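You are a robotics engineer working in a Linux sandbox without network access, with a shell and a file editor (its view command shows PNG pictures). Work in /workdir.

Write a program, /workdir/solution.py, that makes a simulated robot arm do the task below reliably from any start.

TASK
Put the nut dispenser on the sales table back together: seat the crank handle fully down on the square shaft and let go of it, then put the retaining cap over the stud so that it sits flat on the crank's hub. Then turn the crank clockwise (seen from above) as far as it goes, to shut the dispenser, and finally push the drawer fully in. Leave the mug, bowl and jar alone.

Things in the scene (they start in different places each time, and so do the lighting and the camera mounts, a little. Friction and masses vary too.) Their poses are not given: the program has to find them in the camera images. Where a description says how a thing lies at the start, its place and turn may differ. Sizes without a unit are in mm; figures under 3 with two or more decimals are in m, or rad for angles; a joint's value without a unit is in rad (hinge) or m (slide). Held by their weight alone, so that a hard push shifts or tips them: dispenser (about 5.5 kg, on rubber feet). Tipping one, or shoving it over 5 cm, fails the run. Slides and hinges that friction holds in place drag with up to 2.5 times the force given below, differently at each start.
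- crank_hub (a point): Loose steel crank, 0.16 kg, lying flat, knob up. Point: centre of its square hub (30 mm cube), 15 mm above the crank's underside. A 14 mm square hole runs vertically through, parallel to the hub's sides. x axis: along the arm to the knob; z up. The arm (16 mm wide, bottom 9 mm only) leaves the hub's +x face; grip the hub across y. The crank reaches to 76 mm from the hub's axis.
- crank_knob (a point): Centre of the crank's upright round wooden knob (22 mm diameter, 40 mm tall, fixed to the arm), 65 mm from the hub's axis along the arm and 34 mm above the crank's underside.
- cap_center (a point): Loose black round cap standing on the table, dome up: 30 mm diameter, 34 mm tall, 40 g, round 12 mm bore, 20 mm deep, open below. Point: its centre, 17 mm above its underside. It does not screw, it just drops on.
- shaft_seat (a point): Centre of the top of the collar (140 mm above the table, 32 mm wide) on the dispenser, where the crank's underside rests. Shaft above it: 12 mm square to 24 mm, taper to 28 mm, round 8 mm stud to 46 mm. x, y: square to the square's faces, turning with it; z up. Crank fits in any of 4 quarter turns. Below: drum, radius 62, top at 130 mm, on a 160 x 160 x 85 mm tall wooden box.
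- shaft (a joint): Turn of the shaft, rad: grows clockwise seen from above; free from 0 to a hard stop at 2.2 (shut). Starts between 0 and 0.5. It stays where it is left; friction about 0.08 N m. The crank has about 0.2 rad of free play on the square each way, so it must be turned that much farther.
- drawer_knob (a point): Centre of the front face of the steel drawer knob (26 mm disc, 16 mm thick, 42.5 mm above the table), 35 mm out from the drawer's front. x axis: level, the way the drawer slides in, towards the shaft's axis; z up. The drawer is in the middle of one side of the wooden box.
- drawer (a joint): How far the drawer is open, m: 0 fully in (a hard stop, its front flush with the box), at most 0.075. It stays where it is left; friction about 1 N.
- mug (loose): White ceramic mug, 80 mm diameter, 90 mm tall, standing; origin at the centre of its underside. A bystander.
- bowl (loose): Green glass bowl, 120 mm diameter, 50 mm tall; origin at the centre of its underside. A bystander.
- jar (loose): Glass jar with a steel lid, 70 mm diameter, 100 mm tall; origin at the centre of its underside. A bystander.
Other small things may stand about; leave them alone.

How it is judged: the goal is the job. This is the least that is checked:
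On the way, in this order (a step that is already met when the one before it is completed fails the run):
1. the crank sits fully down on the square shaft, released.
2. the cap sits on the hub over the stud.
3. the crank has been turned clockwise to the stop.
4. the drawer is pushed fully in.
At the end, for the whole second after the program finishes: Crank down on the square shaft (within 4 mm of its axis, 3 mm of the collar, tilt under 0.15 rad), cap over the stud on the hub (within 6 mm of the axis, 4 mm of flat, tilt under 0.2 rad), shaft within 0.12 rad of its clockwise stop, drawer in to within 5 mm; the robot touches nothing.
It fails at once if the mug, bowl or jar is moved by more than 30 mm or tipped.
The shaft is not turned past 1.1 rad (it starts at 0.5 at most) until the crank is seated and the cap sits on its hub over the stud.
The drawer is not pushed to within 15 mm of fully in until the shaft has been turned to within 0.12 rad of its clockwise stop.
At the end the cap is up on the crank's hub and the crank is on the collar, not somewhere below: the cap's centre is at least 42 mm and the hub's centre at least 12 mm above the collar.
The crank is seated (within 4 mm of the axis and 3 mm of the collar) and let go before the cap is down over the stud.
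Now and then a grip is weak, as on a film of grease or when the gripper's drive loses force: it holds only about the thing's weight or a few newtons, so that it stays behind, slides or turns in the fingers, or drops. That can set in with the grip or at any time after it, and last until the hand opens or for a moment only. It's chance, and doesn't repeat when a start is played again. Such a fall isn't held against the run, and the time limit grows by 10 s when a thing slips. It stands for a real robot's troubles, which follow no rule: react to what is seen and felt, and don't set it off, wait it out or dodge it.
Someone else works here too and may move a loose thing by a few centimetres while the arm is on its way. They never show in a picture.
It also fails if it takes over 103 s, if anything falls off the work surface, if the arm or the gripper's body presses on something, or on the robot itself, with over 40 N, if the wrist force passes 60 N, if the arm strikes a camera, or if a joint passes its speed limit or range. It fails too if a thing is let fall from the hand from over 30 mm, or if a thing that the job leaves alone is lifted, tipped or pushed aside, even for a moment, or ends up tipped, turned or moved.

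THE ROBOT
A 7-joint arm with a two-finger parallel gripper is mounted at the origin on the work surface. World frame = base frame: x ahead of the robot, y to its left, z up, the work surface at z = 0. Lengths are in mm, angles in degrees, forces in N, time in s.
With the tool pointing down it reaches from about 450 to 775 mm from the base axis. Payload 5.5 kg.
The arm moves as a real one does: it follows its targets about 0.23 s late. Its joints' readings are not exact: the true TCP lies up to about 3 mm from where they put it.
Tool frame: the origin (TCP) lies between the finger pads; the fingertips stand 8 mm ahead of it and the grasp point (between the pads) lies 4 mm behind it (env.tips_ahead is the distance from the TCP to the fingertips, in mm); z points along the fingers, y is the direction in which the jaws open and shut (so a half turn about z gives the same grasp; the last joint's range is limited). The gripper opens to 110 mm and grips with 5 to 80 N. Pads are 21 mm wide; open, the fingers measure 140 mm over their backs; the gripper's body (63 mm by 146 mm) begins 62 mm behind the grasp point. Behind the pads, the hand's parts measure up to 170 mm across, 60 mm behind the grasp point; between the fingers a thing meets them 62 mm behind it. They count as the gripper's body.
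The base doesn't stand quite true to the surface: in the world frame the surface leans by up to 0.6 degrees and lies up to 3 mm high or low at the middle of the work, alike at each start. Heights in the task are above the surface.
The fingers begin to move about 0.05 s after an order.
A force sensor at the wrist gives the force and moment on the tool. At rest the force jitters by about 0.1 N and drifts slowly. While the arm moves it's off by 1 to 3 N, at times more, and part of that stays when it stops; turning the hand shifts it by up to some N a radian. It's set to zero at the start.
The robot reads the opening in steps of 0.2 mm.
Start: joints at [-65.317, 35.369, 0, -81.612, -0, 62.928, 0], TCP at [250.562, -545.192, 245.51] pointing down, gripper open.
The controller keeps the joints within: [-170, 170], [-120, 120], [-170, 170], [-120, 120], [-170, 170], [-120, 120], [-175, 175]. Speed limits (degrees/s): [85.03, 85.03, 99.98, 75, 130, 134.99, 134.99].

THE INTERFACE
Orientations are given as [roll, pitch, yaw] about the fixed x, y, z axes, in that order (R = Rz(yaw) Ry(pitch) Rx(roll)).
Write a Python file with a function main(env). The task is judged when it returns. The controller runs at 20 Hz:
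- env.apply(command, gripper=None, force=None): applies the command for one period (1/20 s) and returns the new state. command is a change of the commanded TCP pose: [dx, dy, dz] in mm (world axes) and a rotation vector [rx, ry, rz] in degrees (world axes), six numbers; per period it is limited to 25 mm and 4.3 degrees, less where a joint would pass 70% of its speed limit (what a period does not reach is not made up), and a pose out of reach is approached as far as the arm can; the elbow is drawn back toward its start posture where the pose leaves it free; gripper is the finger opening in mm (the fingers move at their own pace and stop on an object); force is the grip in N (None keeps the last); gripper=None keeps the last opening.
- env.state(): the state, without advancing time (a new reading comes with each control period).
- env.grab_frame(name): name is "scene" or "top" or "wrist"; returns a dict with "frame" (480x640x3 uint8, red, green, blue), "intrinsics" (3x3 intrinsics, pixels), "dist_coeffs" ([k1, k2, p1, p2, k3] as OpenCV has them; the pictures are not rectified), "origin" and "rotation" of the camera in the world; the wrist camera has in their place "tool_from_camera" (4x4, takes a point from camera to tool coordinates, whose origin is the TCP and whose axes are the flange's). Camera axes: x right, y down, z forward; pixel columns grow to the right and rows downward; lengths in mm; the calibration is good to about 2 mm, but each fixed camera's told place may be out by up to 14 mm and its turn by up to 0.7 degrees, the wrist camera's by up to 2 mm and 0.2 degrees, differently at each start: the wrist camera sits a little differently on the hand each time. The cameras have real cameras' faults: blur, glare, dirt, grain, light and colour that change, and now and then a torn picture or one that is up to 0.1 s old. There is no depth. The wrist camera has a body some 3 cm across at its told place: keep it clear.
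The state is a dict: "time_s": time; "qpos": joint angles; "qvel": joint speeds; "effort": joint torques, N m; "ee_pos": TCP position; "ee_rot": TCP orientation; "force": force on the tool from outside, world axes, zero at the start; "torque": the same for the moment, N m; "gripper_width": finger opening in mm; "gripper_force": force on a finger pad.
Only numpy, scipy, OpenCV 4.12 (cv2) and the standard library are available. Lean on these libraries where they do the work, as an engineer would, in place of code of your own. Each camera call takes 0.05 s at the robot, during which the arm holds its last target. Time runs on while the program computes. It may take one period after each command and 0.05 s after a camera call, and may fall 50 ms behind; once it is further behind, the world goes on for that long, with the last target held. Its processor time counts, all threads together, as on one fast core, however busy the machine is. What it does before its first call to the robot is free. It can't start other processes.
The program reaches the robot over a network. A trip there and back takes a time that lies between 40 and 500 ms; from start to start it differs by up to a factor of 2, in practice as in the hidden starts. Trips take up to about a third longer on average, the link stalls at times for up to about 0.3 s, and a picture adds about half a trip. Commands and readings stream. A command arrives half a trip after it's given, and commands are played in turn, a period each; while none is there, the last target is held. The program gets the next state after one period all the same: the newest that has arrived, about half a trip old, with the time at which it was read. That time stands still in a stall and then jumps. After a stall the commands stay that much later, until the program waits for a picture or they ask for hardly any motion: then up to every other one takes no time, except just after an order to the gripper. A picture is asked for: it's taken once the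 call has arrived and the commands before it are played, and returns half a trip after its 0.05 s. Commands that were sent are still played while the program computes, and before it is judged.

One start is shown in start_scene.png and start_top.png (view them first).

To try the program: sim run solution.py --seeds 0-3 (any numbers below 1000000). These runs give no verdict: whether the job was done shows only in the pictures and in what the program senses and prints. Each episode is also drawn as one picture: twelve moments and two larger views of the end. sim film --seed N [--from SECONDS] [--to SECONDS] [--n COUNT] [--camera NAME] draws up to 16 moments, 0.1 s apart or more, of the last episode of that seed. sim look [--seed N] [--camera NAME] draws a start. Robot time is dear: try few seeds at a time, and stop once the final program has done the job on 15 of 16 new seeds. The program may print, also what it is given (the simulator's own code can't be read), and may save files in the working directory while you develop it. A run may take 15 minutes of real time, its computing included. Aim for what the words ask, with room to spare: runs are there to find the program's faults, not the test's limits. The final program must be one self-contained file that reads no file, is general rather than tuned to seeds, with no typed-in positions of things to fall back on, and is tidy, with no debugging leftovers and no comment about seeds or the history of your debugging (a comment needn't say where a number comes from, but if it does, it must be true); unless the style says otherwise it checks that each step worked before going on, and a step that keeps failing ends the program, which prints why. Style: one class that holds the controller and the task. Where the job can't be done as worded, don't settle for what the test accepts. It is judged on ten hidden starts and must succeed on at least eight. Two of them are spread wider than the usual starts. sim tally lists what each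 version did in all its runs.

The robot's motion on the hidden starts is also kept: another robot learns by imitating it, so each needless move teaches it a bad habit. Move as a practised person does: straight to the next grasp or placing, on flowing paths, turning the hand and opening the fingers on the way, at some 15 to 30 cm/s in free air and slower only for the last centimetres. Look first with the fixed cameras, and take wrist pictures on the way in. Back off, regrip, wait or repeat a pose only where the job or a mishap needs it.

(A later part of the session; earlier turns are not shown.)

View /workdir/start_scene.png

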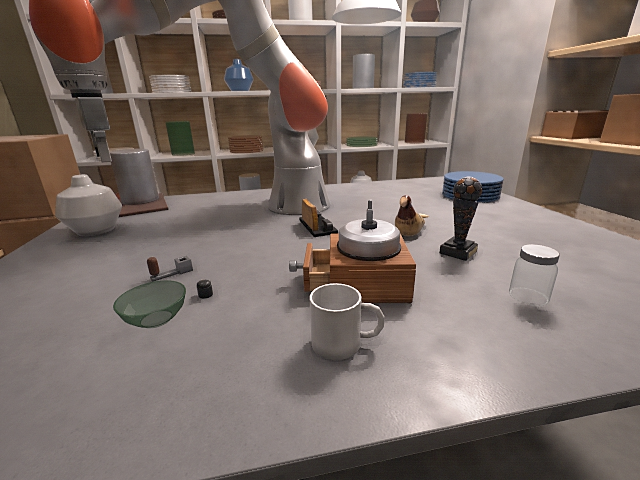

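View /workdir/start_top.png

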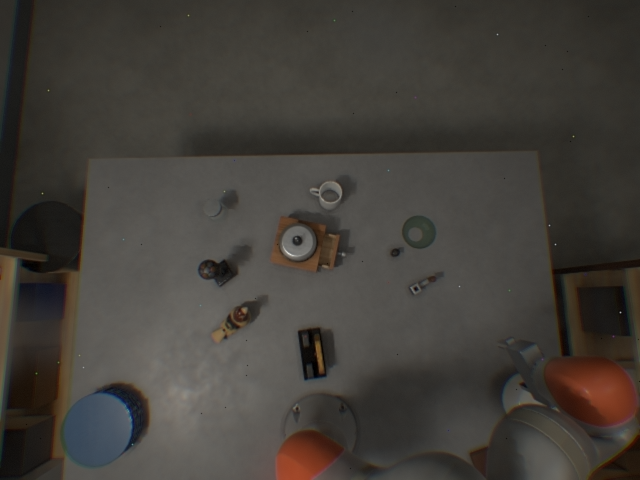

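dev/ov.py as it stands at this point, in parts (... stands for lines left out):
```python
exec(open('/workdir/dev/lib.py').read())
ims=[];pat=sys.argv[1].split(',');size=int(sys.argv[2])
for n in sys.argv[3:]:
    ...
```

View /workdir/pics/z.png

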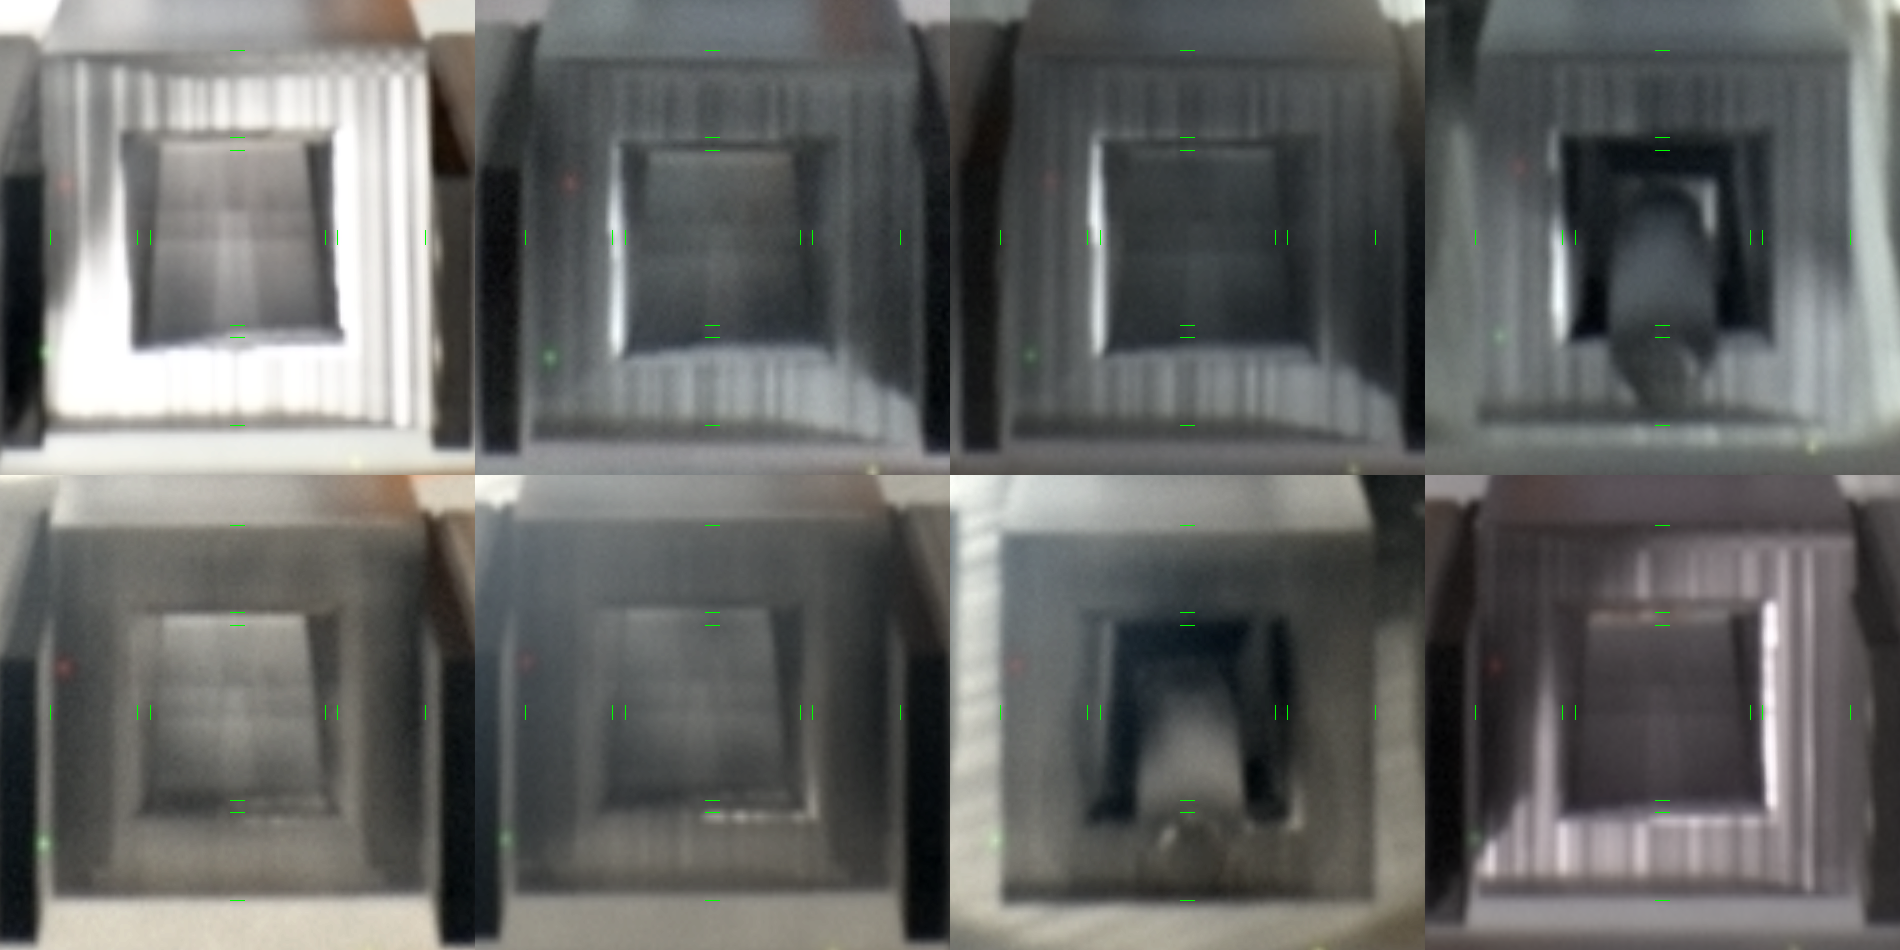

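```bash
cd /workdir; python3 - <<'E'
s=open('/workdir/dev/a_vision.py').read()
s=s.replace("edges_along(square(7, HUB), 2.8)","edges_along(square(8.2, HUB), 2.8)")
s=s.replace("""    rest = hidden_by(view, [placed(points, pose) for points in solids], 2)
""","""    rest = hidden_by(SimpleNamespace(**{**vars(view), "clear": np.ones_like(view.clear)}),
                     [placed(points, pose) for points in solids], 2)
""")
open('/workdir/dev/a_vision.py','w').write(s)
E
cat > dev/t3.py <<'E'
exec(open('/workdir/dev/lib.py').read())
D=[(n,name,v,a,r) for n in '0123' for name,v,a,r,t in meas(n) if name=='measure_held_crank' and r[1]>.5]
def joint(x0,model,D,spread):
    # joint fit of shape parameters and poses
    poses=[d[4][0].copy() for d in D]; x=np.array(x0,float); free=np.nonzero(spread)[0]
    for reach in (5,3,2,2):
        T=[]
        for d,p in zip(D,poses):
            v=d[2];E,sel=model(x,v,p,None);px,al=in_picture(v,E,p);ac=al[:,::-1]*[1,-1];o=np.arange(-reach-2,reach+3.)
            pr=sample(v.image,px[:,None,None]+np.arange(-2,3)[:,None,None]*al[:,None,None]+o[:,None]*ac[:,None,None]).mean(1)
            g=np.linalg.norm(pr[:,2:]-pr[:,:-2],axis=2);k=g[:,1:-1].argmax(1)+1;i=np.arange(len(k))
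            sh=o[1:-1][k]+np.clip(.5*(g[i,k+1]-g[i,k-1])/np.maximum(2*g[i,k]-g[i,k-1]-g[i,k+1],1e-3),-1,1)
            T.append((ac,px+sh[:,None]*ac,(sample(v.clear,px)>0)*g[i,k]/(g[i,k]+8),sel))
        def f(z):
            out=[(z[:len(x)]-x0)*.5]
            for j,(d,p,t) in enumerate(zip(D,poses,T)):
                q=p.copy();q[free]+=z[len(x)+j*len(free):][:len(free)]
                out.append(((project(d[2],placed(model(z[:len(x)],d[2],p,t[3])[0][:,:3],q))-t[1])*t[0]).sum(1)*t[2])
            return np.concatenate(out)
        s=least_squares(f,np.r_[x,np.zeros(len(D)*len(free))],loss='soft_l1',f_scale=.4,max_nfev=12);x=s.x[:len(x)]
        for j,p in enumerate(poses): p[free]+=s.x[len(x)+j*len(free):][:len(free)]
    return x,poses
def seg(a,b,n):
    a,b=np.array(a,float),np.array(b,float);u=(np.arange(n)+.5)/n
    return np.hstack([a+u[:,None]*(b-a),np.tile((b-a)/np.linalg.norm(b-a),(n,1))])
def sq(h,z,n): c=square(h,z);return np.vstack([seg(c[i],c[(i+1)%4],n) for i in range(4)])
def circ(r,z,n,x=0): a=np.arange(n)*360/n;return np.hstack([r*heading(a)+[x,0,z],heading(a+90)])
def crank(x,v,p,sel):
    return np.vstack([sq(x[0],30,8),sq(x[1],30,6),seg([18,x[2],7],[48,x[2],7],8),seg([18,-x[2],7],[48,-x[2],7],8),circ(x[3],x[4],24,65),seg([15,9,0],[15,15,0],3),seg([15,-9,0],[15,-15,0],3),seg([15,15,2],[15,15,28],5),seg([15,-15,2],[15,-15,28],5)]),None
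for d in D: d[4][0][4]=0
x,P=joint([15,8.2,8,11,46],crank,D,[1,1,1,1,0]);print(x)
for d,p in zip(D,P):
    s=d[2].state;y=s['ee_rot'][2];print(d[0],(p[:3]-s['ee_pos'])@attitude(make_pose(p,y)),wrap(p[3]-y,180).round(2))
E
OMP_NUM_THREADS=1 python3 dev/t3.py
```

```text
[14.87  8.05  7.68 10.55 46.15]
0 [ -2.42   1.28 -12.7 ] 1.04
1 [  0.79  -0.99 -18.18] -0.96
1 [  0.79  -0.33 -18.46] -0.38
1 [  0.95  -0.95 -17.8 ] -0.21
2 [  1.19   1.04 -22.09] 0.32
2 [  1.14   1.05 -22.05] 0.2
2 [  1.29   0.8  -21.28] 0.17
3 [ -0.45   0.29 -18.84] -0.54
3 [ -0.33   0.5  -19.29] -0.34
3 [ -0.87   0.37 -18.89] -1.01
```

```bash
cd /workdir; python3 - <<'E'
s=open('/workdir/dev/a_vision.py').read()
s=s.replace("KNOB_PROFILE = [(8, 14), (11, 20), (11, 46), (8, 52)]","KNOB_PROFILE = [(8, 14), (10.6, 20), (10.6, 46), (8, 52)]")
s=s.replace("edges_along(square(15, HUB), 4), edges_along(square(8.2, HUB), 2.8)","edges_along(square(14.85, HUB), 4), edges_along(square(8.05, HUB), 2.8)")
s=s.replace("BOX_TOP = edges_along(square(80, 85), 8)","""ARM_SIDES = np.vstack([edges_along([[17, y, 7], [62, y, 7]], 4, closed=False) for y in (-7.7, 7.7)])
CAP_RIM = edges_along(ring(14.7, 26, 48), 2)
BOX_TOP = edges_along(square(79.4, 85), 8)""")
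s=s.replace("""    arm = np.vstack([edges_along([[17, y, 7], [62, y, 7]], 4, closed=False) for y in (-8, 8)])
""","").replace("unhidden(view, arm, pose","unhidden(view, ARM_SIDES, pose")
s=s.replace("""def collar_edges(""",'''def cap_edges(view, pose):
    outline = silhouette(view, CAP_SOLID, pose, 2)
    return np.vstack([CAP_RIM, outline[outline[:, 2] < 22]])


def drawer_edges(view, pose):
    """The drawer's front and knob, in the frame of a dispenser that would have it shut."""
    knob = lathe([(13, 0), (13, 16)])[:, ::-1] + [-DRAWER_SHUT, 0, 42.5]
    front = block([-80, -70], [-58.5, 58.5], [76])[[0, 1, 3, 2]]
    return np.vstack([edges_along(front, 4), silhouette(view, knob, pose, 2)])


def collar_edges(''')
a=s.index('# ---------------------------------------------------------------- measuring things in the wrist')
s=s[:a]+'''# ---------------------------------------------------------------- measuring things in the wrist camera

def variations(pose, forward=(0,), sideways=(0,), up=(0,), yaw=(0,)):
    """Every combination of shifts along a pose's level axes and turns about its z axis."""
    points = placed(block(forward, sideways, up), make_pose(pose, pose[3]))
    return np.vstack([np.c_[points, np.tile([pose[3] + turn, pose[4]], (len(points), 1))] for turn in yaw])


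def best_of(view, model, poses):
    scores = agreement(view, model(view, poses[len(poses) // 2]), poses)
    return poses[scores.argmax()], float(scores.max())


def brownness(view, tones, poses):
    """How much the crank's knob shows its colour where the poses put it."""
    knobs = project(view, placed(ring(6, 42, 8) + [CRANK_ARM, 0, 0], poses))
    return np.where(sample(view.clear, knobs) > 0, np.clip(sample(tones[..., 1], knobs), 0, 0.25), 0.05).mean(-1)


def measure_crank(view, guess, half):
    """The crank lying level within `half` of a guess, turned any way."""
    hubs = match_flat(view, HUB_TOP, guess, half, 1.0, np.arange(0, 90, 7.5), 6)
    poses = (hubs[:, None] + np.outer([0, 90, 180, 270], [0, 0, 0, 1, 0])).reshape(-1, 5)
    score = (agreement(view, HUB_TOP, poses) + 0.3 * agreement(view, ARM_SIDES, poses)
             + 2 * brownness(view, tone_maps(view, 8), poses))
    pose, _ = best_of(view, crank_edges, variations(poses[score.argmax()], yaw=np.arange(-6, 6.1)))
    return fit_edges(view, crank_edges(view, pose), pose, [3, 3, 2, 3, 0])


def measure_held_crank(view, guess):
    """The crank between the fingers, where it may have slid or pitched."""
    near = np.arange(-3, 3.1)
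    pose, _ = best_of(view, crank_edges, variations(guess, near, near[1:-1], 2 * near))
    pose, score = fit_edges(view, crank_edges(view, pose), pose, [3, 3, 3, 0.1, 0.3], (4, 3, 2))
    if score > 0.6:
        return pose, score
    options = []
    for pitch in np.arange(-10, 85, 5):
        tilted = make_pose(guess, guess[3], pitch)
        tilted[:3] += GRASP_HEIGHT * (np.array([0, 0, 1]) - attitude(tilted)[:, 2])
        options.append(best_of(view, crank_edges, variations(tilted, 1.5 * near, (-1.2, 0, 1.2), np.arange(-14, 13, 2))))
    other = max(options, key=lambda option: option[1])[0]
    other, other_score = fit_edges(view, crank_edges(view, other), other, [3, 3, 3, 0.1, 5], (4, 3, 2))
    return (other, other_score) if other_score > score + 0.05 else (pose, score)


def measure_released_crank(view, seat):
    """The crank on the shaft, at any height and within its play."""
    near = (-1.5, 0, 1.5)
    pose, _ = best_of(view, crank_edges, variations(seat, near, near, np.arange(-4, 31, 2), np.arange(-12, 13, 3)))
    return fit_edges(view, crank_edges(view, pose), pose, [3, 3, 3, 3, 0], (4, 3, 2))


def measure_turned_crank(view, seat):
    """The seated crank, turned any way."""
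    poses = variations(seat, yaw=np.arange(0, 360, 1.5))
    knob = edges_along(ring(10.6, 46) + [CRANK_ARM, 0, 0], 3)
    score = agreement(view, np.vstack([knob, ARM_SIDES]), poses)
    best = (score + brownness(view, tone_maps(view, 8), poses)).argmax()
    return poses[best], score[best]


def measure_cap(view, guess, half, allowed):
    """The cap standing within `half` of a guess."""
    tones = tone_maps(view, 8)
    poses = match_flat(view, CAP_RIM, guess, half, 1.0, [0.0], 12)
    likeness = cap_likeness(view, tones, poses[:, :3] + [0, 0, 22])
    best = np.where(allowed(poses), agreement(view, CAP_RIM, poses) + likeness, -9).argmax()
    pose, score = fit_edges(view, cap_edges(view, poses[best]), poses[best], [3, 3, 0, 0, 0], (4, 2))
    return pose, min(score, 0.2 + 2 * likeness[best])


def measure_near_cap(view, guess):
    """The cap between the fingers, where it may have slid."""
    pose, _ = best_of(view, cap_edges, variations(guess, np.arange(-7, 7.1), np.arange(-3, 3.1), np.arange(-10, 11, 2)))
    return fit_edges(view, cap_edges(view, pose), pose, [2, 2, 2, 0, 0], (4, 3, 2))


def measure_box(view, guess, half):
    """The dispenser, by the top of its box."""
    edges = unhidden(view, BOX_TOP, guess, [DRUM_SOLID])
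    poses = match_flat(view, edges, guess, half, 2.0, guess[3] + np.arange(-6, 6.1, 2), 2)
    fits = [fit_edges(view, unhidden(view, BOX_TOP, pose, [DRUM_SOLID]), pose, [5, 5, 5, 2, 0], (8, 4)) for pose in poses]
    pose = max(fits, key=lambda fit: fit[1])[0]
    return fit_edges(view, unhidden(view, BOX_TOP, pose, [DRUM_SOLID]), pose, [5, 5, 5, 2, 0], (3, 2))


def measure_collar(view, box):
    """The dispenser's pose shifted to match its collar."""
    near = np.arange(-2.5, 2.6, 0.5)
    pose, _ = best_of(view, collar_edges, variations(box, near, near))
    return fit_edges(view, collar_edges(view, pose), pose, [1, 1, 0, 0, 0], (3, 2))


def measure_shaft(view, collar):
    """The shaft's clockwise turn against the box, which the faces of its square show."""
    rest = hidden_by(view, [placed(STUD_SOLID, collar)], 1)
    turns = np.arange(-6, LOOSEST + 7, 1.5)
    near = (-0.5, 0, 0.5)

    def square_edges(view, pose):
        outline = silhouette(view, SHAFT_SOLID[:8], pose, 1)
        return np.vstack([edges_along(square(6, SEAT + SQUARE), 1), outline[outline[:, 2] < SEAT + SQUARE - 1]])

    scores = [best_of(rest, square_edges, variations(collar - [0, 0, 0, turn, 0], near, near))[1] for turn in turns]
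    scores = np.convolve(np.pad(scores, 2, "edge"), np.array([1, 2, 3, 2, 1]) / 9, "valid")
    return float(np.clip(turns[scores.argmax()], 0, LOOSEST)), scores.max()


def measure_drawer(view, box):
    """How far the drawer is open."""
    pose, score = best_of(view, drawer_edges, variations(box, np.arange(-80, 4, 0.5), np.arange(-4.5, 4.6, 1.5)))
    return float((box - pose)[:3] @ heading(box[3])), score
'''
s=s.replace("FINGER_THICKNESS = 15.0\n","FINGER_THICKNESS = 15.0\nGRASP_HEIGHT = 20.0               # of the TCP above the underside of a part that it holds\n")
s=s.replace("DRAWER_SHUT =","DRAWER_TRAVEL = 75.0\nDRAWER_SHUT =")
s=s.replace("keep_out","allowed")
open('/workdir/dev/a_vision.py','w').write(s)

s=open('/workdir/dev/b_task.py').read()
a=s.index('class Assembler')
s=s[:a]+'''class Assembler:
    """Drives the arm and does the job. A hand pose is [x, y, z, yaw], with the fingers pointing down."""

    def __init__(self, env):
        self.env = env
        self.state = env.state()
        self.attitude = Rotation.from_euler("xyz", self.state["ee_rot"], degrees=True)
        self.hand = np.r_[self.state["ee_pos"], 180 + self.state["qpos"][0] - self.state["qpos"][6]]
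        self.home = self.hand.copy()
        self.opening = self.grip = None
        self.stale = 0                # periods since the last fresh reading
        self.held = None              # pose in the hand of the part it holds
        self.table = 0.0              # the table's height as the wrist camera has it
        self.box = self.crank = self.cap = self.mug = self.bowl = None
        self.overhead_box = None      # the box as the overhead camera has it
        self.lean = np.zeros(3)       # how far the collar stands off the centre of the box
        self.shaft_turn = LOOSEST / 2
        self.drawer_open = DRAWER_TRAVEL
        self.searched = []            # places where a part was looked for in vain

    def do_job(self):
        self.attempt(self.survey, "find the things", 3)
        self.attempt(self.fit_crank, "seat the crank", 5)
        self.attempt(self.fit_cap, "put the cap on", 5)
        self.attempt(self.turn_crank, "turn the crank to its stop", 3)
        self.attempt(self.shut_drawer, "push the drawer in", 3)
        self.report("done")

    def attempt(self, step, aim, tries):
        """A step gives None when it has worked, and otherwise says what went wrong."""
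        self.searched = []
        for _ in range(tries):
            trouble = step()
            if trouble is None:
                return
            self.report(f"trying to {aim}: {trouble}")
        raise RuntimeError(f"could not {aim}: {trouble}")

    def report(self, text):
        print(f"{self.state['time_s']:5.1f} s  {text}")

    # ------------------------------------------------------------ moving

    @property
    def position(self):
        return np.asarray(self.state["ee_pos"])

    @property
    def yaw(self):
        return self.hand[3] + wrap(self.state["ee_rot"][2] - self.hand[3])

    @property
    def force(self):
        return np.asarray(self.state["force"])

    @property
    def width(self):
        return self.state["gripper_width"]

    @property
    def seat(self):
        return self.box[:3] + self.lean + [0, 0, SEAT]

    def command(self, hand):
        hand = np.array(hand, float)
        target = hand_down(hand[3])
        change = np.r_[hand[:3] - self.hand[:3], (target * self.attitude.inv()).as_rotvec(degrees=True)]
        before = self.state["time_s"]
        self.state = self.env.apply(change, gripper=self.opening, force=self.grip)
        self.stale = self.stale + 1 if self.state["time_s"] == before else 0
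        self.hand, self.attitude = hand, target

    def follow(self, path, speed, final_speed=0.0, until=None):
        """Run along a path. Gives True if `until` cut it short."""
        for hand in timed(path, speed, final_speed):
            self.command(hand)
            if until and until():
                return True
        return False

    def move(self, *points, yaw=None, speed=280.0, final_speed=0.0, blend=60.0, until=None):
        """Flow past the points to the last one, turning the hand as it travels sideways."""
        corners = np.vstack([self.hand, np.c_[np.array(points), np.full(len(points), self.hand[3])]])
        if yaw is not None:
            level = np.cumsum(apart(corners[1:], corners[:-1]))
            corners[1:, 3] += (yaw - self.hand[3]) * (level / level[-1] if level[-1] > 1 else 1)
        path = rounded(corners, blend)
        radius = apart(path, (0, 0))
        path[:, :2] *= np.maximum(1, min(REACH[0], radius[0], radius[-1]) / radius)[:, None]
        return self.follow(path, speed, final_speed, until)

    def route(self, goal):
        """Points that lead to a goal above the table, clear of the dispenser and the low things around it."""
        here, clear = self.hand[:3], self.box[2] + SEAT + 90
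        distance = apart(here, goal)
        if distance < 60:
            return [goal]
        if apart(here, self.box) < 130:
            beyond = here + (goal - here) * min(130 / distance, 0.7)
            return [at_height(here, max(here[2], clear + 5)), at_height(beyond, max(goal[2], clear)), goal]
        return [at_height(here, 140), goal] if here[2] < 110 else [goal]

    def settle(self, within=0.4):
        """Wait until the arm has caught up with its target; if it can't, take its pose as the target."""
        for _ in range(40):
            if np.linalg.norm(self.position - self.hand[:3]) + abs(self.yaw - self.hand[3]) < within:
                return
            self.command(self.hand)
        self.hand = np.r_[self.position, self.yaw]
        self.attitude = Rotation.from_euler("xyz", self.state["ee_rot"], degrees=True)

    def creep(self, path, speed, felt):
        """Go slowly along a path until something is felt, and then stop pressing. Gives True on contact.

        The target never runs far ahead of the last reading, which bounds the force when the link stalls.
        """
        for hand in timed(path, speed, speed):
            for _ in range(15):
                in_step = self.stale < 2 and np.linalg.norm(self.hand[:3] - self.position) < 0.45 * speed + 0.5
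                self.command(hand if in_step else self.hand)
                if felt():
                    self.command(np.r_[self.position, self.yaw])
                    return True
                if in_step:
                    break
        return False

    def line_to(self, point):
        return np.array([self.hand, np.r_[point, self.hand[3]]])

    def lower(self, goal, stages, limit):
        """Lower the hand through (height above the goal, speed) stages. Gives the height at which it is stopped."""
        rest = self.force[2]
        for height, speed in stages:
            if self.creep(self.line_to(goal + [0, 0, height]), speed, lambda: self.force[2] - rest > limit):
                break
        return self.position[2] - goal[2]

    def fingers(self, opening):
        """Order the fingers and wait until they are there or press on something."""
        self.opening = opening
        closing = opening < self.width
        for _ in range(25):
            self.command(self.hand)
            if abs(self.width - opening) < 4 or closing and self.state["gripper_force"] > 0.6 * self.grip:
                return

    def release(self, opening=46):
        self.fingers(opening)
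        self.held = None

    def dropped(self):
        return self.width < 20

    def wrist_excess(self, point, yaw):
        """How far the last joint would be beyond its working range."""
        return np.maximum(np.abs(bearing(np.asarray(point)) + 180 - yaw) - WRIST_RANGE, 0)

    def nearest_yaw(self, point, yaw):
        """Of the hand's turns that make the same grasp, the one that is quickest to reach."""
        options = self.hand[3] + wrap(yaw - self.hand[3], 180) + np.array([0, -180, 180])
        return options[(np.abs(options - self.hand[3]) + 1000 * self.wrist_excess(point, options)).argmin()]

    def in_hand(self, pose):
        """A thing's pose relative to the hand as it is now."""
        frame = make_pose(self.position, self.yaw)
        return make_pose((pose[:3] - frame[:3]) @ attitude(frame), pose[3] - frame[3], pose[4])

    def held_pose(self):
        frame = make_pose(self.position, self.yaw)
        return make_pose(placed([self.held[:3]], frame)[0], self.held[3] + frame[3], self.held[4])

    def hand_for(self, point, yaw):
        """Where the hand must be, at a yaw, for the part it holds to be at a point."""
        return point[:3] - attitude(make_pose(point, yaw)) @ self.held[:3]

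    # ------------------------------------------------------------ looking

    def fixed_view(self, name):
        shot = self.env.grab_frame(name)
        self.state = self.env.state()
        view = make_view(shot, shot["origin"], Rotation.from_euler("xyz", shot["rotation"], degrees=True).as_matrix())
        return view, tone_maps(view, 4)

    def wrist_view(self):
        shot = self.env.grab_frame("wrist")
        self.state = self.env.state()
        tool = Rotation.from_euler("xyz", self.state["ee_rot"], degrees=True).as_matrix()
        mount = np.asarray(shot["tool_from_camera"])
        view = make_view(shot, self.position + tool @ mount[:3, 3], tool @ mount[:3, :3])
        view.field = edge_field(view.image, 1.0)
        inner, outer = self.width / 2 + 3.5, self.width / 2 + FINGER_THICKNESS + 1
        parts = [block([-12, 12], [side * inner, side * outer], [-66, 9]) for side in (-1, 1)]
        parts.append(block([-21, 32], [-90, 90], [-66]))
        return hidden_by(view, [self.position + part @ tool.T for part in parts])

    def off_dispenser(self, points):
        return (apart(points, self.box) > 100) & (apart(points, self.box[:3] - 90 * heading(self.box[3])) > 60)

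    def free_table(self, points):
        """Where a loose part could stand within reach."""
        radius = apart(points, (0, 0))
        free = self.off_dispenser(points) & (radius > REACH[0] - 35) & (radius < REACH[1] + 35)
        for centre, size in [(self.mug, 45), (self.bowl, 50)] + [(place, 25) for place in self.searched]:
            free &= apart(points, centre) > size
        return free

    def beside_crank(self, points):
        knob = self.crank[:3] + CRANK_ARM * heading(self.crank[3])
        return self.free_table(points) & (apart(points, self.crank) > 34) & (apart(points, knob) > 28)

    def survey(self):
        """Find everything roughly with the fixed cameras."""
        (top, tones), scene = self.fixed_view("top"), self.fixed_view("scene")
        top.field = edge_field(top.image, 0.8)
        self.box, score = spot_dispenser(top, tones, WORK_AREA)
        if score < 0.45:
            return "no dispenser in the overhead picture"
        self.overhead_box = self.box
        self.drawer_open = measure_drawer(top, self.box)[0]
        self.mug = spot_mug(top, tones, WORK_AREA, self.off_dispenser)
        self.bowl = spot_bowl(top, tones, WORK_AREA)
        self.crank = self.pick_out_crank(top, tones)
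        self.cap = self.pick_out_cap(top, tones, scene)

    def pick_out_crank(self, top, tones):
        poses, scores = spot_cranks(top, tones, WORK_AREA, self.free_table)
        return poses[scores.argmax()]

    def pick_out_cap(self, top, tones, scene):
        """Shadows can pass for the cap from above, so the scene camera gives a second opinion."""
        poses, scores = spot_caps(top, tones, WORK_AREA, self.beside_crank)
        best = np.argsort(-scores)[:6]
        scores = scores[best] + 0.4 * second_opinion(*scene, cap_likeness, poses[best, :3] + [0, 0, 17])
        return poses[best[scores.argmax()]]

    def stand_aside(self, searched):
        """Give the fixed cameras a free view of the table, after a part wasn't where it was expected."""
        self.searched.append(searched)
        self.move(at_height(self.hand, self.home[2]), self.home[:3], yaw=self.nearest_yaw(self.home, self.hand[3]))

    def update_box(self, pose):
        """Take the wrist camera's pose of the box, and correct what only the overhead camera has seen alike."""
        if self.overhead_box is not None:
            shift = (pose - self.overhead_box)[:3] * [1, 1, 0]
            self.mug, self.bowl, self.cap = self.mug + shift, self.bowl + shift, self.cap + make_pose(shift)
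        self.box, self.overhead_box = pose, None

    def close_in(self, guess, measure, yaw_for):
        """Come down over a part, measuring it on the way in and again just above it. Gives its pose or None."""
        pose, misses = guess, 0
        for look in range(5):
            goal = at_height(pose, self.table + (75 if look and not misses else 125))
            self.move(*self.route(goal), yaw=yaw_for(pose), final_speed=0 if look else 100)
            if look:
                self.settle(6)
            found, score = measure(self.wrist_view(), at_height(pose, self.table))
            if score < 0.4:
                misses += 1
                if misses == 3:
                    break
                continue
            shift, pose = apart(found, pose), found
            if look and not misses and shift < 25 and abs(yaw_for(pose) - self.hand[3]) < 15:
                return pose
            misses = 0
        return None

    def grasp(self, pose, yaw):
        """Go straight down on a part and close the fingers."""
        self.move(pose[:3] + [0, 0, GRASP_HEIGHT + 38], pose[:3] + [0, 0, GRASP_HEIGHT], yaw=yaw, speed=170, blend=12)
        self.settle(4)
        self.fingers(0)
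        self.held = make_pose([0, 0, -GRASP_HEIGHT], 180 * round((pose[3] - yaw) / 180))

    def lost_at(self, pickup):
        """Stop after a part has slipped out, and say where it should have landed."""
        place = at_height(self.position, self.table)
        self.opening, self.held = 48, None
        return pickup if apart(place, pickup) < 10 else make_pose(place, pickup[3])

    # ------------------------------------------------------------ the crank

    def fit_crank(self):
        trouble = self.pick_crank() if self.held is None else None
        return trouble or self.present_crank() or self.seat_crank()

    def pick_crank(self):
        self.opening, self.grip = 48, 30
        pose = self.close_in(self.crank, lambda view, guess: measure_crank(view, guess, 70),
                             lambda crank: self.nearest_yaw(crank, crank[3]))
        if pose is None:
            self.stand_aside(self.crank)
            self.crank = self.pick_out_crank(*self.fixed_view("top"))
            return "it wasn't where it was expected"
        self.table = np.clip(pose[2], -5, 5)
        self.crank = make_pose(at_height(pose, self.table), pose[3])
        self.grasp(self.crank, self.hand[3] + wrap(pose[3] - self.hand[3], 180))
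        if abs(self.width - HUB) > 4:
            self.release()
            return "the fingers missed the hub"

    def cranking_yaw(self, crank_yaw):
        """The hand's yaw for taking the knob, and how far the last joint would overrun its range."""
        options = crank_yaw % 180 + np.array([0, 180, 360])
        knobs = self.seat + CRANK_ARM * heading(crank_yaw - np.array([0, self.turn_left()]))
        excess = np.maximum(self.wrist_excess(knobs[0], options), self.wrist_excess(knobs[1], options - self.turn_left()))
        return options[excess.argmin()], excess.min()

    def turn_left(self):
        return SHUT + PLAY - self.shaft_turn

    def seating_yaw(self):
        """The quarter turn for the crank that takes least turning of the hand and leaves room for cranking."""
        now = self.hand[3] + self.held[3]
        options = now + wrap(self.box[3] - self.shaft_turn - now, 90) + 90 * np.arange(-2, 3)
        costs = []
        for option in options:
            radius = apart(self.seat + CRANK_ARM * heading(option - np.linspace(0, self.turn_left(), 9)), (0, 0))
            costs.append(abs(option - now) + 10 * max(REACH[0] - radius.min(), radius.max() - REACH[1], 0)
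                         + 20 * self.cranking_yaw(option)[1]
                         + 50 * self.wrist_excess(self.seat, option - self.held[3] + np.array([-15, 15])).max())
        return options[np.argmin(costs)] - self.held[3]

    def present_crank(self):
        """Carry the crank to where one picture shows both its hub and, beside its arm, the shaft."""
        yaw = self.seating_yaw()
        beside = min((self.seat + 35 * heading(yaw) + 40 * heading(yaw + side) for side in (90, -90)),
                     key=lambda point: apart(point, self.hand))
        goal = beside + [0, 0, STUD + GRASP_HEIGHT + 20]
        rise = at_height(self.hand, max(self.hand[2], 170 if apart(self.hand, self.box) > 130 else goal[2]))
        if self.move(rise, goal, yaw=yaw, until=self.dropped):
            self.crank = self.lost_at(self.crank)
            return "it slipped out of the fingers"
        self.settle()
        for _ in range(3):
            view = self.wrist_view()
            if self.dropped():
                self.crank = self.lost_at(self.crank)
                return "it slipped out of the fingers"
            pose, crank_score = measure_held_crank(view, self.held_pose())
            held = self.in_hand(pose)
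            view = hidden_by(view, [placed(solid, pose) for solid in (HUB_SOLID, ARM_SOLID, KNOB_SOLID)])
            box, box_score = measure_box(view, self.box, 40)
            collar, collar_score = measure_collar(view, box)
            if crank_score > 0.35 and box_score > 0.45 and collar_score > 0.3:
                break
        if crank_score < 0.35 or abs(held[4]) > 4 or held[2] < -GRASP_HEIGHT - 11:
            self.held = held if crank_score > 0.35 else make_pose(self.held, self.held[3], 70)
            self.put_crank_back()
            return "it turned in the fingers"
        self.held = held
        if box_score < 0.45:
            return "the dispenser isn't to be seen"
        self.update_box(box)
        self.lean = (collar - box)[:3] if collar_score > 0.3 else np.zeros(3)
        self.shaft_turn = measure_shaft(view, box + make_pose(self.lean))[0]
        print('DBG held', self.held.round(2), 'box', box.round(1), 'lean', self.lean.round(2), 'turn', self.shaft_turn, np.round([crank_score, box_score, collar_score], 2))

    def put_crank_back(self):
        """Lay a crank that hangs askew down where it was taken: tip first, and then rolling about the tip."""
        yaw = self.nearest_yaw(self.crank, self.crank[3])
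        outward = heading(yaw + self.held[3])
        tip = np.array([76, self.held[2] if abs(self.held[4]) < 4 else -GRASP_HEIGHT])
        pitches = np.radians(np.linspace(max(self.held[4], 0), 0, 30))
        reach, drop = tip[0] * np.cos(pitches) + tip[1] * np.sin(pitches), tip[0] * np.sin(pitches) - tip[1] * np.cos(pitches)
        roll = self.crank[:3] + np.outer(tip[0] - reach, outward) + np.outer(drop + 2, [0, 0, 1])
        self.move(at_height(self.hand, 260), at_height(roll[0], 230), roll[0] + [0, 0, 12], yaw=yaw, until=self.dropped)
        if self.dropped():
            self.crank = self.lost_at(self.crank)
            return
        self.grip = 6
        self.follow(np.vstack([self.hand, np.c_[roll, np.full(len(roll), yaw)]]), 60)
        self.settle(1.5)
        self.release()
        self.crank[3] = yaw + 180 * round((bearing(outward) - yaw) / 180)

    def seat_crank(self):
        """Lower the crank over the stud and onto the square in a light grip, and let go."""
        yaw = self.hand[3] + wrap(self.box[3] - self.shaft_turn - self.held[3] - self.hand[3], 90)
        goal = self.hand_for(self.seat, yaw)
        self.move(goal + [0, 0, STUD + 17], goal + [0, 0, STUD + 4], yaw=yaw, speed=170, blend=10)
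        self.grip = 12
        self.settle(5)
        height = self.lower(goal, [(SQUARE + 6, 45), (SQUARE - 3, 15), (5, 45), (-6, 10)], 7)
        print('DBG crank height', round(height, 1), self.force.round(1))
        if height > SQUARE + 10 and not self.dropped():
            self.grip = 30
            return "it came down on the stud"
        for _ in range(2):
            if height > 8 and not self.dropped():
                self.twist_crank_down()
            self.release()
            self.crank, score = measure_released_crank(self.wrist_view(), make_pose(self.seat, self.hand[3] + self.grasp_turn))
            height = self.crank[2] - self.seat[2]
            print('DBG released', (self.crank[:3] - self.seat).round(2), round(wrap(self.crank[3] - yaw, 180), 1), round(score, 2))
            if score < 0.3 or apart(self.crank, self.seat) > 5:
                break
            if height < 8:
                return None
            self.move(self.crank[:3] + [0, 0, GRASP_HEIGHT], speed=100)
            self.settle(2)
            self.fingers(0)
        self.stand_aside(self.seat)
        self.crank = self.pick_out_crank(*self.fixed_view("top"))
        return "it isn't down on the shaft"

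    def twist_crank_down(self):
        """With the crank resting on the square's shoulder, try it at other turns until it goes down."""
        yaw = self.hand[3]
        toward_middle = 1 if self.shaft_turn > LOOSEST / 2 else -1
        for twist in toward_middle * np.array([9, -9, 19, -19, 30]):
            shoulder = self.hand[:3].copy()
            self.move(shoulder + [0, 0, 4], speed=60)
            self.move(shoulder + [0, 0, 4], yaw=yaw + twist)
            self.settle(1.5)
            if self.lower(shoulder - [0, 0, SQUARE], [(SQUARE - 6, 8), (6, 30), (-3, 10)], 7) < 10:
                self.shaft_turn -= twist
                return

    # ------------------------------------------------------------ the cap

    def fit_cap(self):
        yaw = self.cranking_yaw(self.crank[3])[0]
        trouble = self.pick_cap(yaw) if self.held is None else None
        return trouble or self.present_cap(yaw) or self.seat_cap()

    def clearance(self, point, yaws, opening):
        """Room around the hand at a point near the table, for each yaw."""
        box = placed(edges_along(square(80, 0), 20)[:, :3], self.box)
        front = -80 - self.drawer_open
        drawer = placed(np.vstack([block(np.linspace(-80, front, 4), np.linspace(-58, 58, 7), [0]),
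                                   block([front - 18, front - 35], [-13, 13], [0])]), self.box)
        tall = np.vstack([self.mug + ring(42, 0, 24), box])
        low = np.vstack([self.mug + ring(66, 0, 24), self.bowl + ring(60, 0, 24), box, drawer])

        def gap(obstacles, half):
            local = np.abs((obstacles - point) @ attitude(np.outer(yaws, [0, 0, 0, 1, 0])))[..., :2] - half
            return (np.linalg.norm(np.maximum(local, 0), axis=2) + np.minimum(local.max(2), 0)).min(1)

        return np.minimum(gap(tall, (32, 85)), gap(low, (PAD_HALF, opening / 2 + FINGER_THICKNESS)))

    def cap_yaw(self, cap, start, onward):
        """The yaw for taking the cap: clear of its neighbours, and on the way from one yaw to the next."""
        yaws = np.arange(-30, 390, 3.0)
        cost = (np.abs(yaws - start) + np.abs(yaws - onward) + 0.2 * np.abs(yaws - (start + onward) / 2)
                + 15 * np.maximum(25 - self.clearance(cap[:3], yaws, self.opening), 0) + 1000 * self.wrist_excess(cap, yaws))
        return yaws[cost.argmin()]

    def pick_cap(self, onward):
        self.opening, self.grip = 46, 20
        planned = self.cap_yaw(self.cap, self.hand[3], onward)

        def yaw_for(cap):
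            roomy = self.clearance(cap[:3], [planned], self.opening)[0] > 15
            return planned if roomy else self.cap_yaw(cap, planned, planned)

        pose = self.close_in(self.cap, lambda view, guess: measure_cap(view, guess, 70, self.off_dispenser), yaw_for)
        if pose is None:
            self.stand_aside(self.cap)
            self.cap = self.pick_out_cap(*self.fixed_view("top"), self.fixed_view("scene"))
            return "it wasn't where it was expected"
        self.cap = pose
        self.grasp(pose, yaw_for(pose))
        if abs(self.width - CAP_WIDTH) > 5:
            self.release()
            return "the fingers missed it"

    def present_cap(self, yaw):
        """Carry the cap to above the stud, and measure it and the dispenser in one picture."""
        goal = self.seat + [0, 0, 70 + GRASP_HEIGHT]
        distance = apart(self.hand, goal)
        way = [at_height(self.hand, 150), at_height(goal + (self.hand[:3] - goal) * 110 / distance, goal[2])] if distance > 130 else []
        if not self.move(*way, goal, yaw=yaw, until=self.dropped):
            self.settle(0.8)
        for _ in range(3):
            if self.dropped():
                self.cap = self.lost_at(self.cap)
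                return "it slipped out of the fingers"
            view = self.wrist_view()
            pose, cap_score = measure_near_cap(view, self.held_pose())
            held = self.in_hand(pose)
            solids = [placed(CAP_SOLID, pose)] + [placed(solid, self.crank) for solid in (ARM_SOLID, KNOB_SOLID)]
            box, box_score = measure_box(hidden_by(view, solids), self.box, 12)
            if cap_score > 0.35 and box_score > 0.45:
                break
        print('DBG cap held', held.round(2), 'box', (box - self.box).round(2), np.round([cap_score, box_score], 2))
        if cap_score < 0.35:
            self.put_cap_back()
            return "it turned in the fingers"
        self.held = held
        if box_score > 0.45:
            self.box = make_pose(at_height(box, (box[2] + self.box[2]) / 2), box[3])

    def put_cap_back(self):
        yaw = self.cap_yaw(self.cap, self.hand[3], self.hand[3])
        self.move(*self.route(self.cap[:3] + [0, 0, 125]), self.cap[:3] + [0, 0, GRASP_HEIGHT + 18], yaw=yaw)
        self.grip = 6
        self.settle(3)
        self.lower(self.cap[:3] + [0, 0, GRASP_HEIGHT], [(0, 20)], 5)
        self.release()

    def seat_cap(self):
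        """Lower the cap over the stud onto the hub in a light grip, and let go."""
        top = self.seat + [0, 0, HUB]
        goal = self.hand_for(top, self.hand[3])
        self.move(goal + [0, 0, 30], goal + [0, 0, 20], speed=120, blend=5)
        self.grip = 8
        self.settle(5)
        height = self.lower(goal, [(5, 30), (-5, 10)], 6)
        print('DBG cap height', round(height, 1), self.force.round(1))
        if height > 7 and not self.dropped():
            self.grip = 20
            return "it came down on the stud"
        self.release()
        for _ in range(3):
            pose, score = measure_near_cap(self.wrist_view(), make_pose(top, self.hand[3]))
            print('DBG cap released', (pose[:3] - top).round(2), round(score, 2))
            if score > 0.3 and apart(pose, top) < 5 and abs(pose[2] - top[2]) < 6:
                return None
        self.stand_aside(self.seat)
        self.cap = self.pick_out_cap(*self.fixed_view("top"), self.fixed_view("scene"))
        return "it isn't on the hub"

    # ------------------------------------------------------------ shutting

    def turn_crank(self):
        """Cage the knob loosely, so that nothing binds, and take it round until the stop is felt."""
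        axis, start = self.seat + [0, 0, 39], self.crank[3]
        yaw = self.hand[3] + wrap(start - self.hand[3], 180)
        knob = axis + CRANK_ARM * heading(start)
        self.move(at_height((axis + knob) / 2, self.hand[2]), knob, yaw=yaw, speed=170)
        self.settle(8)
        self.grip = 30
        self.fingers(KNOB_WIDTH + 5)

        def arc(first, last):
            turns = np.linspace(first, last, 100)
            return np.c_[axis + CRANK_ARM * heading(start - turns), yaw - turns]

        def turned():
            return start - yaw + self.yaw - bearing(self.position - axis) + (yaw - self.yaw) * 1 if False else yaw - self.yaw

        def resistance():
            return self.force @ heading(start - turned() + 90)

        expected = self.turn_left() + wrap(start - (self.box[3] - self.shaft_turn), 90)
        rest = self.force
        jammed = self.follow(arc(0, expected - 5), 100, 10, lambda: np.linalg.norm(self.force - rest) > 25)
        if not jammed:
            self.settle(10)
            drag = min(resistance(), rest @ heading(start - turned() + 90) + 6)
            self.creep(arc(expected - 5, expected + 25), 8, lambda: resistance() - drag > 7)
        print('DBG turned', round(turned(), 1), 'expected', round(expected, 1), jammed)
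        overshoot = turned() - expected
        self.fingers(46)
        if -8 < overshoot < 20:
            return None
        self.find_knob()
        return "the stop wasn't felt where it should be"

    def find_knob(self):
        """Look where the crank now points, and bring the open hand round to its knob."""
        above = self.seat + [0, 0, 110]
        self.move(at_height(self.hand, above[2]), above + 45 * heading(self.hand[3]))
        self.settle(1)
        pose = measure_turned_crank(self.wrist_view(), make_pose(self.seat))[0]
        self.shaft_turn += (self.crank[3] - pose[3] + 20) % 360 - 20
        self.crank = pose
        knob = self.seat + CRANK_ARM * heading(pose[3])
        self.move(at_height(knob, above[2]), yaw=self.cranking_yaw(pose[3])[0])
        self.move(knob + [0, 0, 45])

    def shut_drawer(self):
        """Push the drawer's knob with the side of the closed fingers until the stop is felt."""
        inward = heading(self.box[3])
        shut = self.box[:3] - (DRAWER_SHUT + PAD_HALF) * inward + [0, 0, 45]
        base = bearing(shut)
        yaw = base + 180 + np.clip(wrap(self.box[3] - base - 180), -WRIST_RANGE, WRIST_RANGE)
        self.move(*self.route(shut - (self.drawer_open + 10) * inward + [0, 0, 85]), yaw=yaw)
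        self.settle(8)
        opening, score = measure_drawer(self.wrist_view(), self.box)
        self.opening = 0
        print('DBG drawer', round(opening, 1), round(self.drawer_open, 1), round(score, 2))
        front = shut - ((opening if score > 0.35 else DRAWER_TRAVEL) + 11) * inward
        self.move(front + [0, 0, 50], front, shut - 5 * inward, speed=150, blend=12, final_speed=6)
        self.settle(4)
        rest = self.force
        stopped = self.creep(self.line_to(shut + 10 * inward), 5, lambda: (rest - self.force) @ inward > 6)
        self.drawer_open = (shut - self.position) @ inward
        print('DBG drawer left', round(self.drawer_open, 1))
        self.move(self.hand[:3] - 14 * inward, self.hand[:3] - 20 * inward + [0, 0, 85], speed=200)
        if not stopped or self.drawer_open > 8:
            return "the stop wasn't felt where it should be"


def main(env):
    assembler = Assembler(env)
    try:
        assembler.do_job()
    except RuntimeError as error:
        assembler.report(f"stopping: {error}")
'''
s=s.replace("""        def turned():
            return start - yaw + self.yaw - bearing(self.position - axis) + (yaw - self.yaw) * 1 if False else yaw - self.yaw
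""","""        def turned():
            return yaw - self.yaw
""")
s=s.replace("self.hand[3] + self.grasp_turn","self.hand[3] + grasp_turn").replace("""        goal = self.hand_for(self.seat, yaw)
""","""        goal, grasp_turn = self.hand_for(self.seat, yaw), self.held[3]
""")
open('/workdir/dev/b_task.py','w').write(s)
s=open('/workdir/dev/a_vision.py').read()
s=s.replace("WRIST_RANGE = 160.0","WORK_AREA = (560, -30), (300, 570)     # centre and half size of the part of the table that is searched\nWRIST_RANGE = 160.0")
open('/workdir/dev/a_vision.py','w').write(s)
s=open('/workdir/dev/lib.py').read()
s=s.replace("elif 'disp' in name: E=dispenser_edges(v,pose)","elif 'box' in name: E=BOX_TOP\n    elif 'collar' in name: E=collar_edges(v,pose)")
open('/workdir/dev/lib.py','w').write(s)
E
dev/go.sh 0-3; python3 dev/ov.py cap,drawer 320 0 1 2 3
```

View /workdir/pics/z.png

```text
seed 0: stopped at 39.12 s: the force at the wrist passed 60 N (39.12 s, 1.05 s of it while the program computed)
  peaks (forces smoothed over 0.04 s; joint_speed as a share of its limit): {'wrist_N': 62.31, 'joint_speed': 0.5}
    DBG held [   3.38    1.22  -26.21 -180.03    0.3 ] box [581.2  65.8  -2.   74.7   0. ] lean [-0.34 -1.27  0.  ] turn 24.0 [0.74 0.9  0.78]
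    DBG crank height 15.3 [-7.1  5.3  0.9]
    DBG released [ 0.75 -1.9  -1.21] 21.0 0.19
     24.4 s  trying to seat the crank: it isn't down on the shaft
     30.4 s  trying to seat the crank: it wasn't where it was expected
     36.0 s  trying to seat the crank: it wasn't where it was expected
seed 1: ran (37.62 s, 0.6 s of it while the program computed)
  peaks (forces smoothed over 0.04 s; joint_speed as a share of its limit): {'wrist_N': 21.83, 'joint_speed': 0.55}
    DBG held [  0.32  -0.63 -20.79 180.02   0.41] box [633.6 215.4  -1.3 103.7   0. ] lean [-0.1  -0.69  0.  ] turn 10.5 [0.7  0.74 0.86]
    DBG crank height 1.2 [-1.6  2.6 13.3]
    DBG released [ 0.32 -0.35 -0.45] -0.1 0.63
    DBG cap held [   1.03   -0.85  -19.39 -180.      0.  ] box [-0.6  -2.78 -1.48 -0.01  0.  ] [0.54 0.87]
    DBG cap height 0.2 [-4.1  1.4 17.1]
    DBG cap released [ 0.08 -0.14 -1.55] 0.68
    DBG turned 139.5 expected 126.9 False
    DBG drawer 51.5 49.5 0.55
    DBG drawer left 0.5
     36.2 s  done
seed 2: ran (41.02 s, 0.53 s of it while the program computed)
  peaks (forces smoothed over 0.04 s; joint_speed as a share of its limit): {'wrist_N': 27.74, 'joint_speed': 0.56}; upsets: ['crank was moved 19 mm at 2.0 s']
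    DBG held [  0.51   1.06 -20.27 179.95  -0.24] box [533.1 208.9  -2.8  76.6   0. ] lean [-0.77 -0.41  0.  ] turn 19.5 [0.77 0.85 0.75]
    DBG crank height -1.3 [-7.4 -0.3 21.8]
    DBG released [-0.25  0.4  -0.05] 0.1 0.73
    DBG cap held [  -1.97    0.77  -14.03 -180.      0.  ] box [ 4.1   0.66 -1.13  0.35  0.  ] [0.42 0.78]
    DBG cap height 4.2 [-2.  -0.2 15.8]
    DBG cap released [-0.03  0.39  5.04] 0.69
    DBG turned 134.6 expected 117.8 False
    DBG drawer 59.5 57.5 0.56
    DBG drawer left 2.4
     39.4 s  done
seed 3: ran (39.72 s, 0.53 s of it while the program computed)
  peaks (forces smoothed over 0.04 s; joint_speed as a share of its limit): {'wrist_N': 24.11, 'joint_speed': 0.55}; upsets: ['crank was moved 25 mm at 1.3 s']
    DBG held [-7.8000e-01  5.5000e-01 -2.0690e+01  1.7999e+02 -1.0000e-02] box [469.7 189.   -2.6  92.3   0. ] lean [-1.22 -0.07  0.  ] turn 3.0 [0.84 0.83 0.84]
    DBG crank height -0.5 [-3.4 -2.1 21.5]
    DBG released [ 0.21 -0.42  0.63] -0.2 0.74
    DBG cap held [   0.67    0.63  -21.1  -180.      0.  ] box [ 0.62 -1.54 -0.15 -0.16  0.  ] [0.55 0.95]
    DBG cap height -0.1 [-1.4 -3.3 16.5]
    DBG cap released [ 0.27 -0.26  0.64] 0.73
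    DBG turned 147.5 expected 134.5 False
    DBG drawer 52.0 51.5 0.62
    DBG drawer left 1.7
     38.1 s  done
seed 0 drawn, picture: /workdir/pics/film_36_0.png
seed 1 drawn, picture: /workdir/pics/film_36_1.png
seed 2 drawn, picture: /workdir/pics/film_36_2.png
seed 3 drawn, picture: /workdir/pics/film_36_3.png
4 run
```

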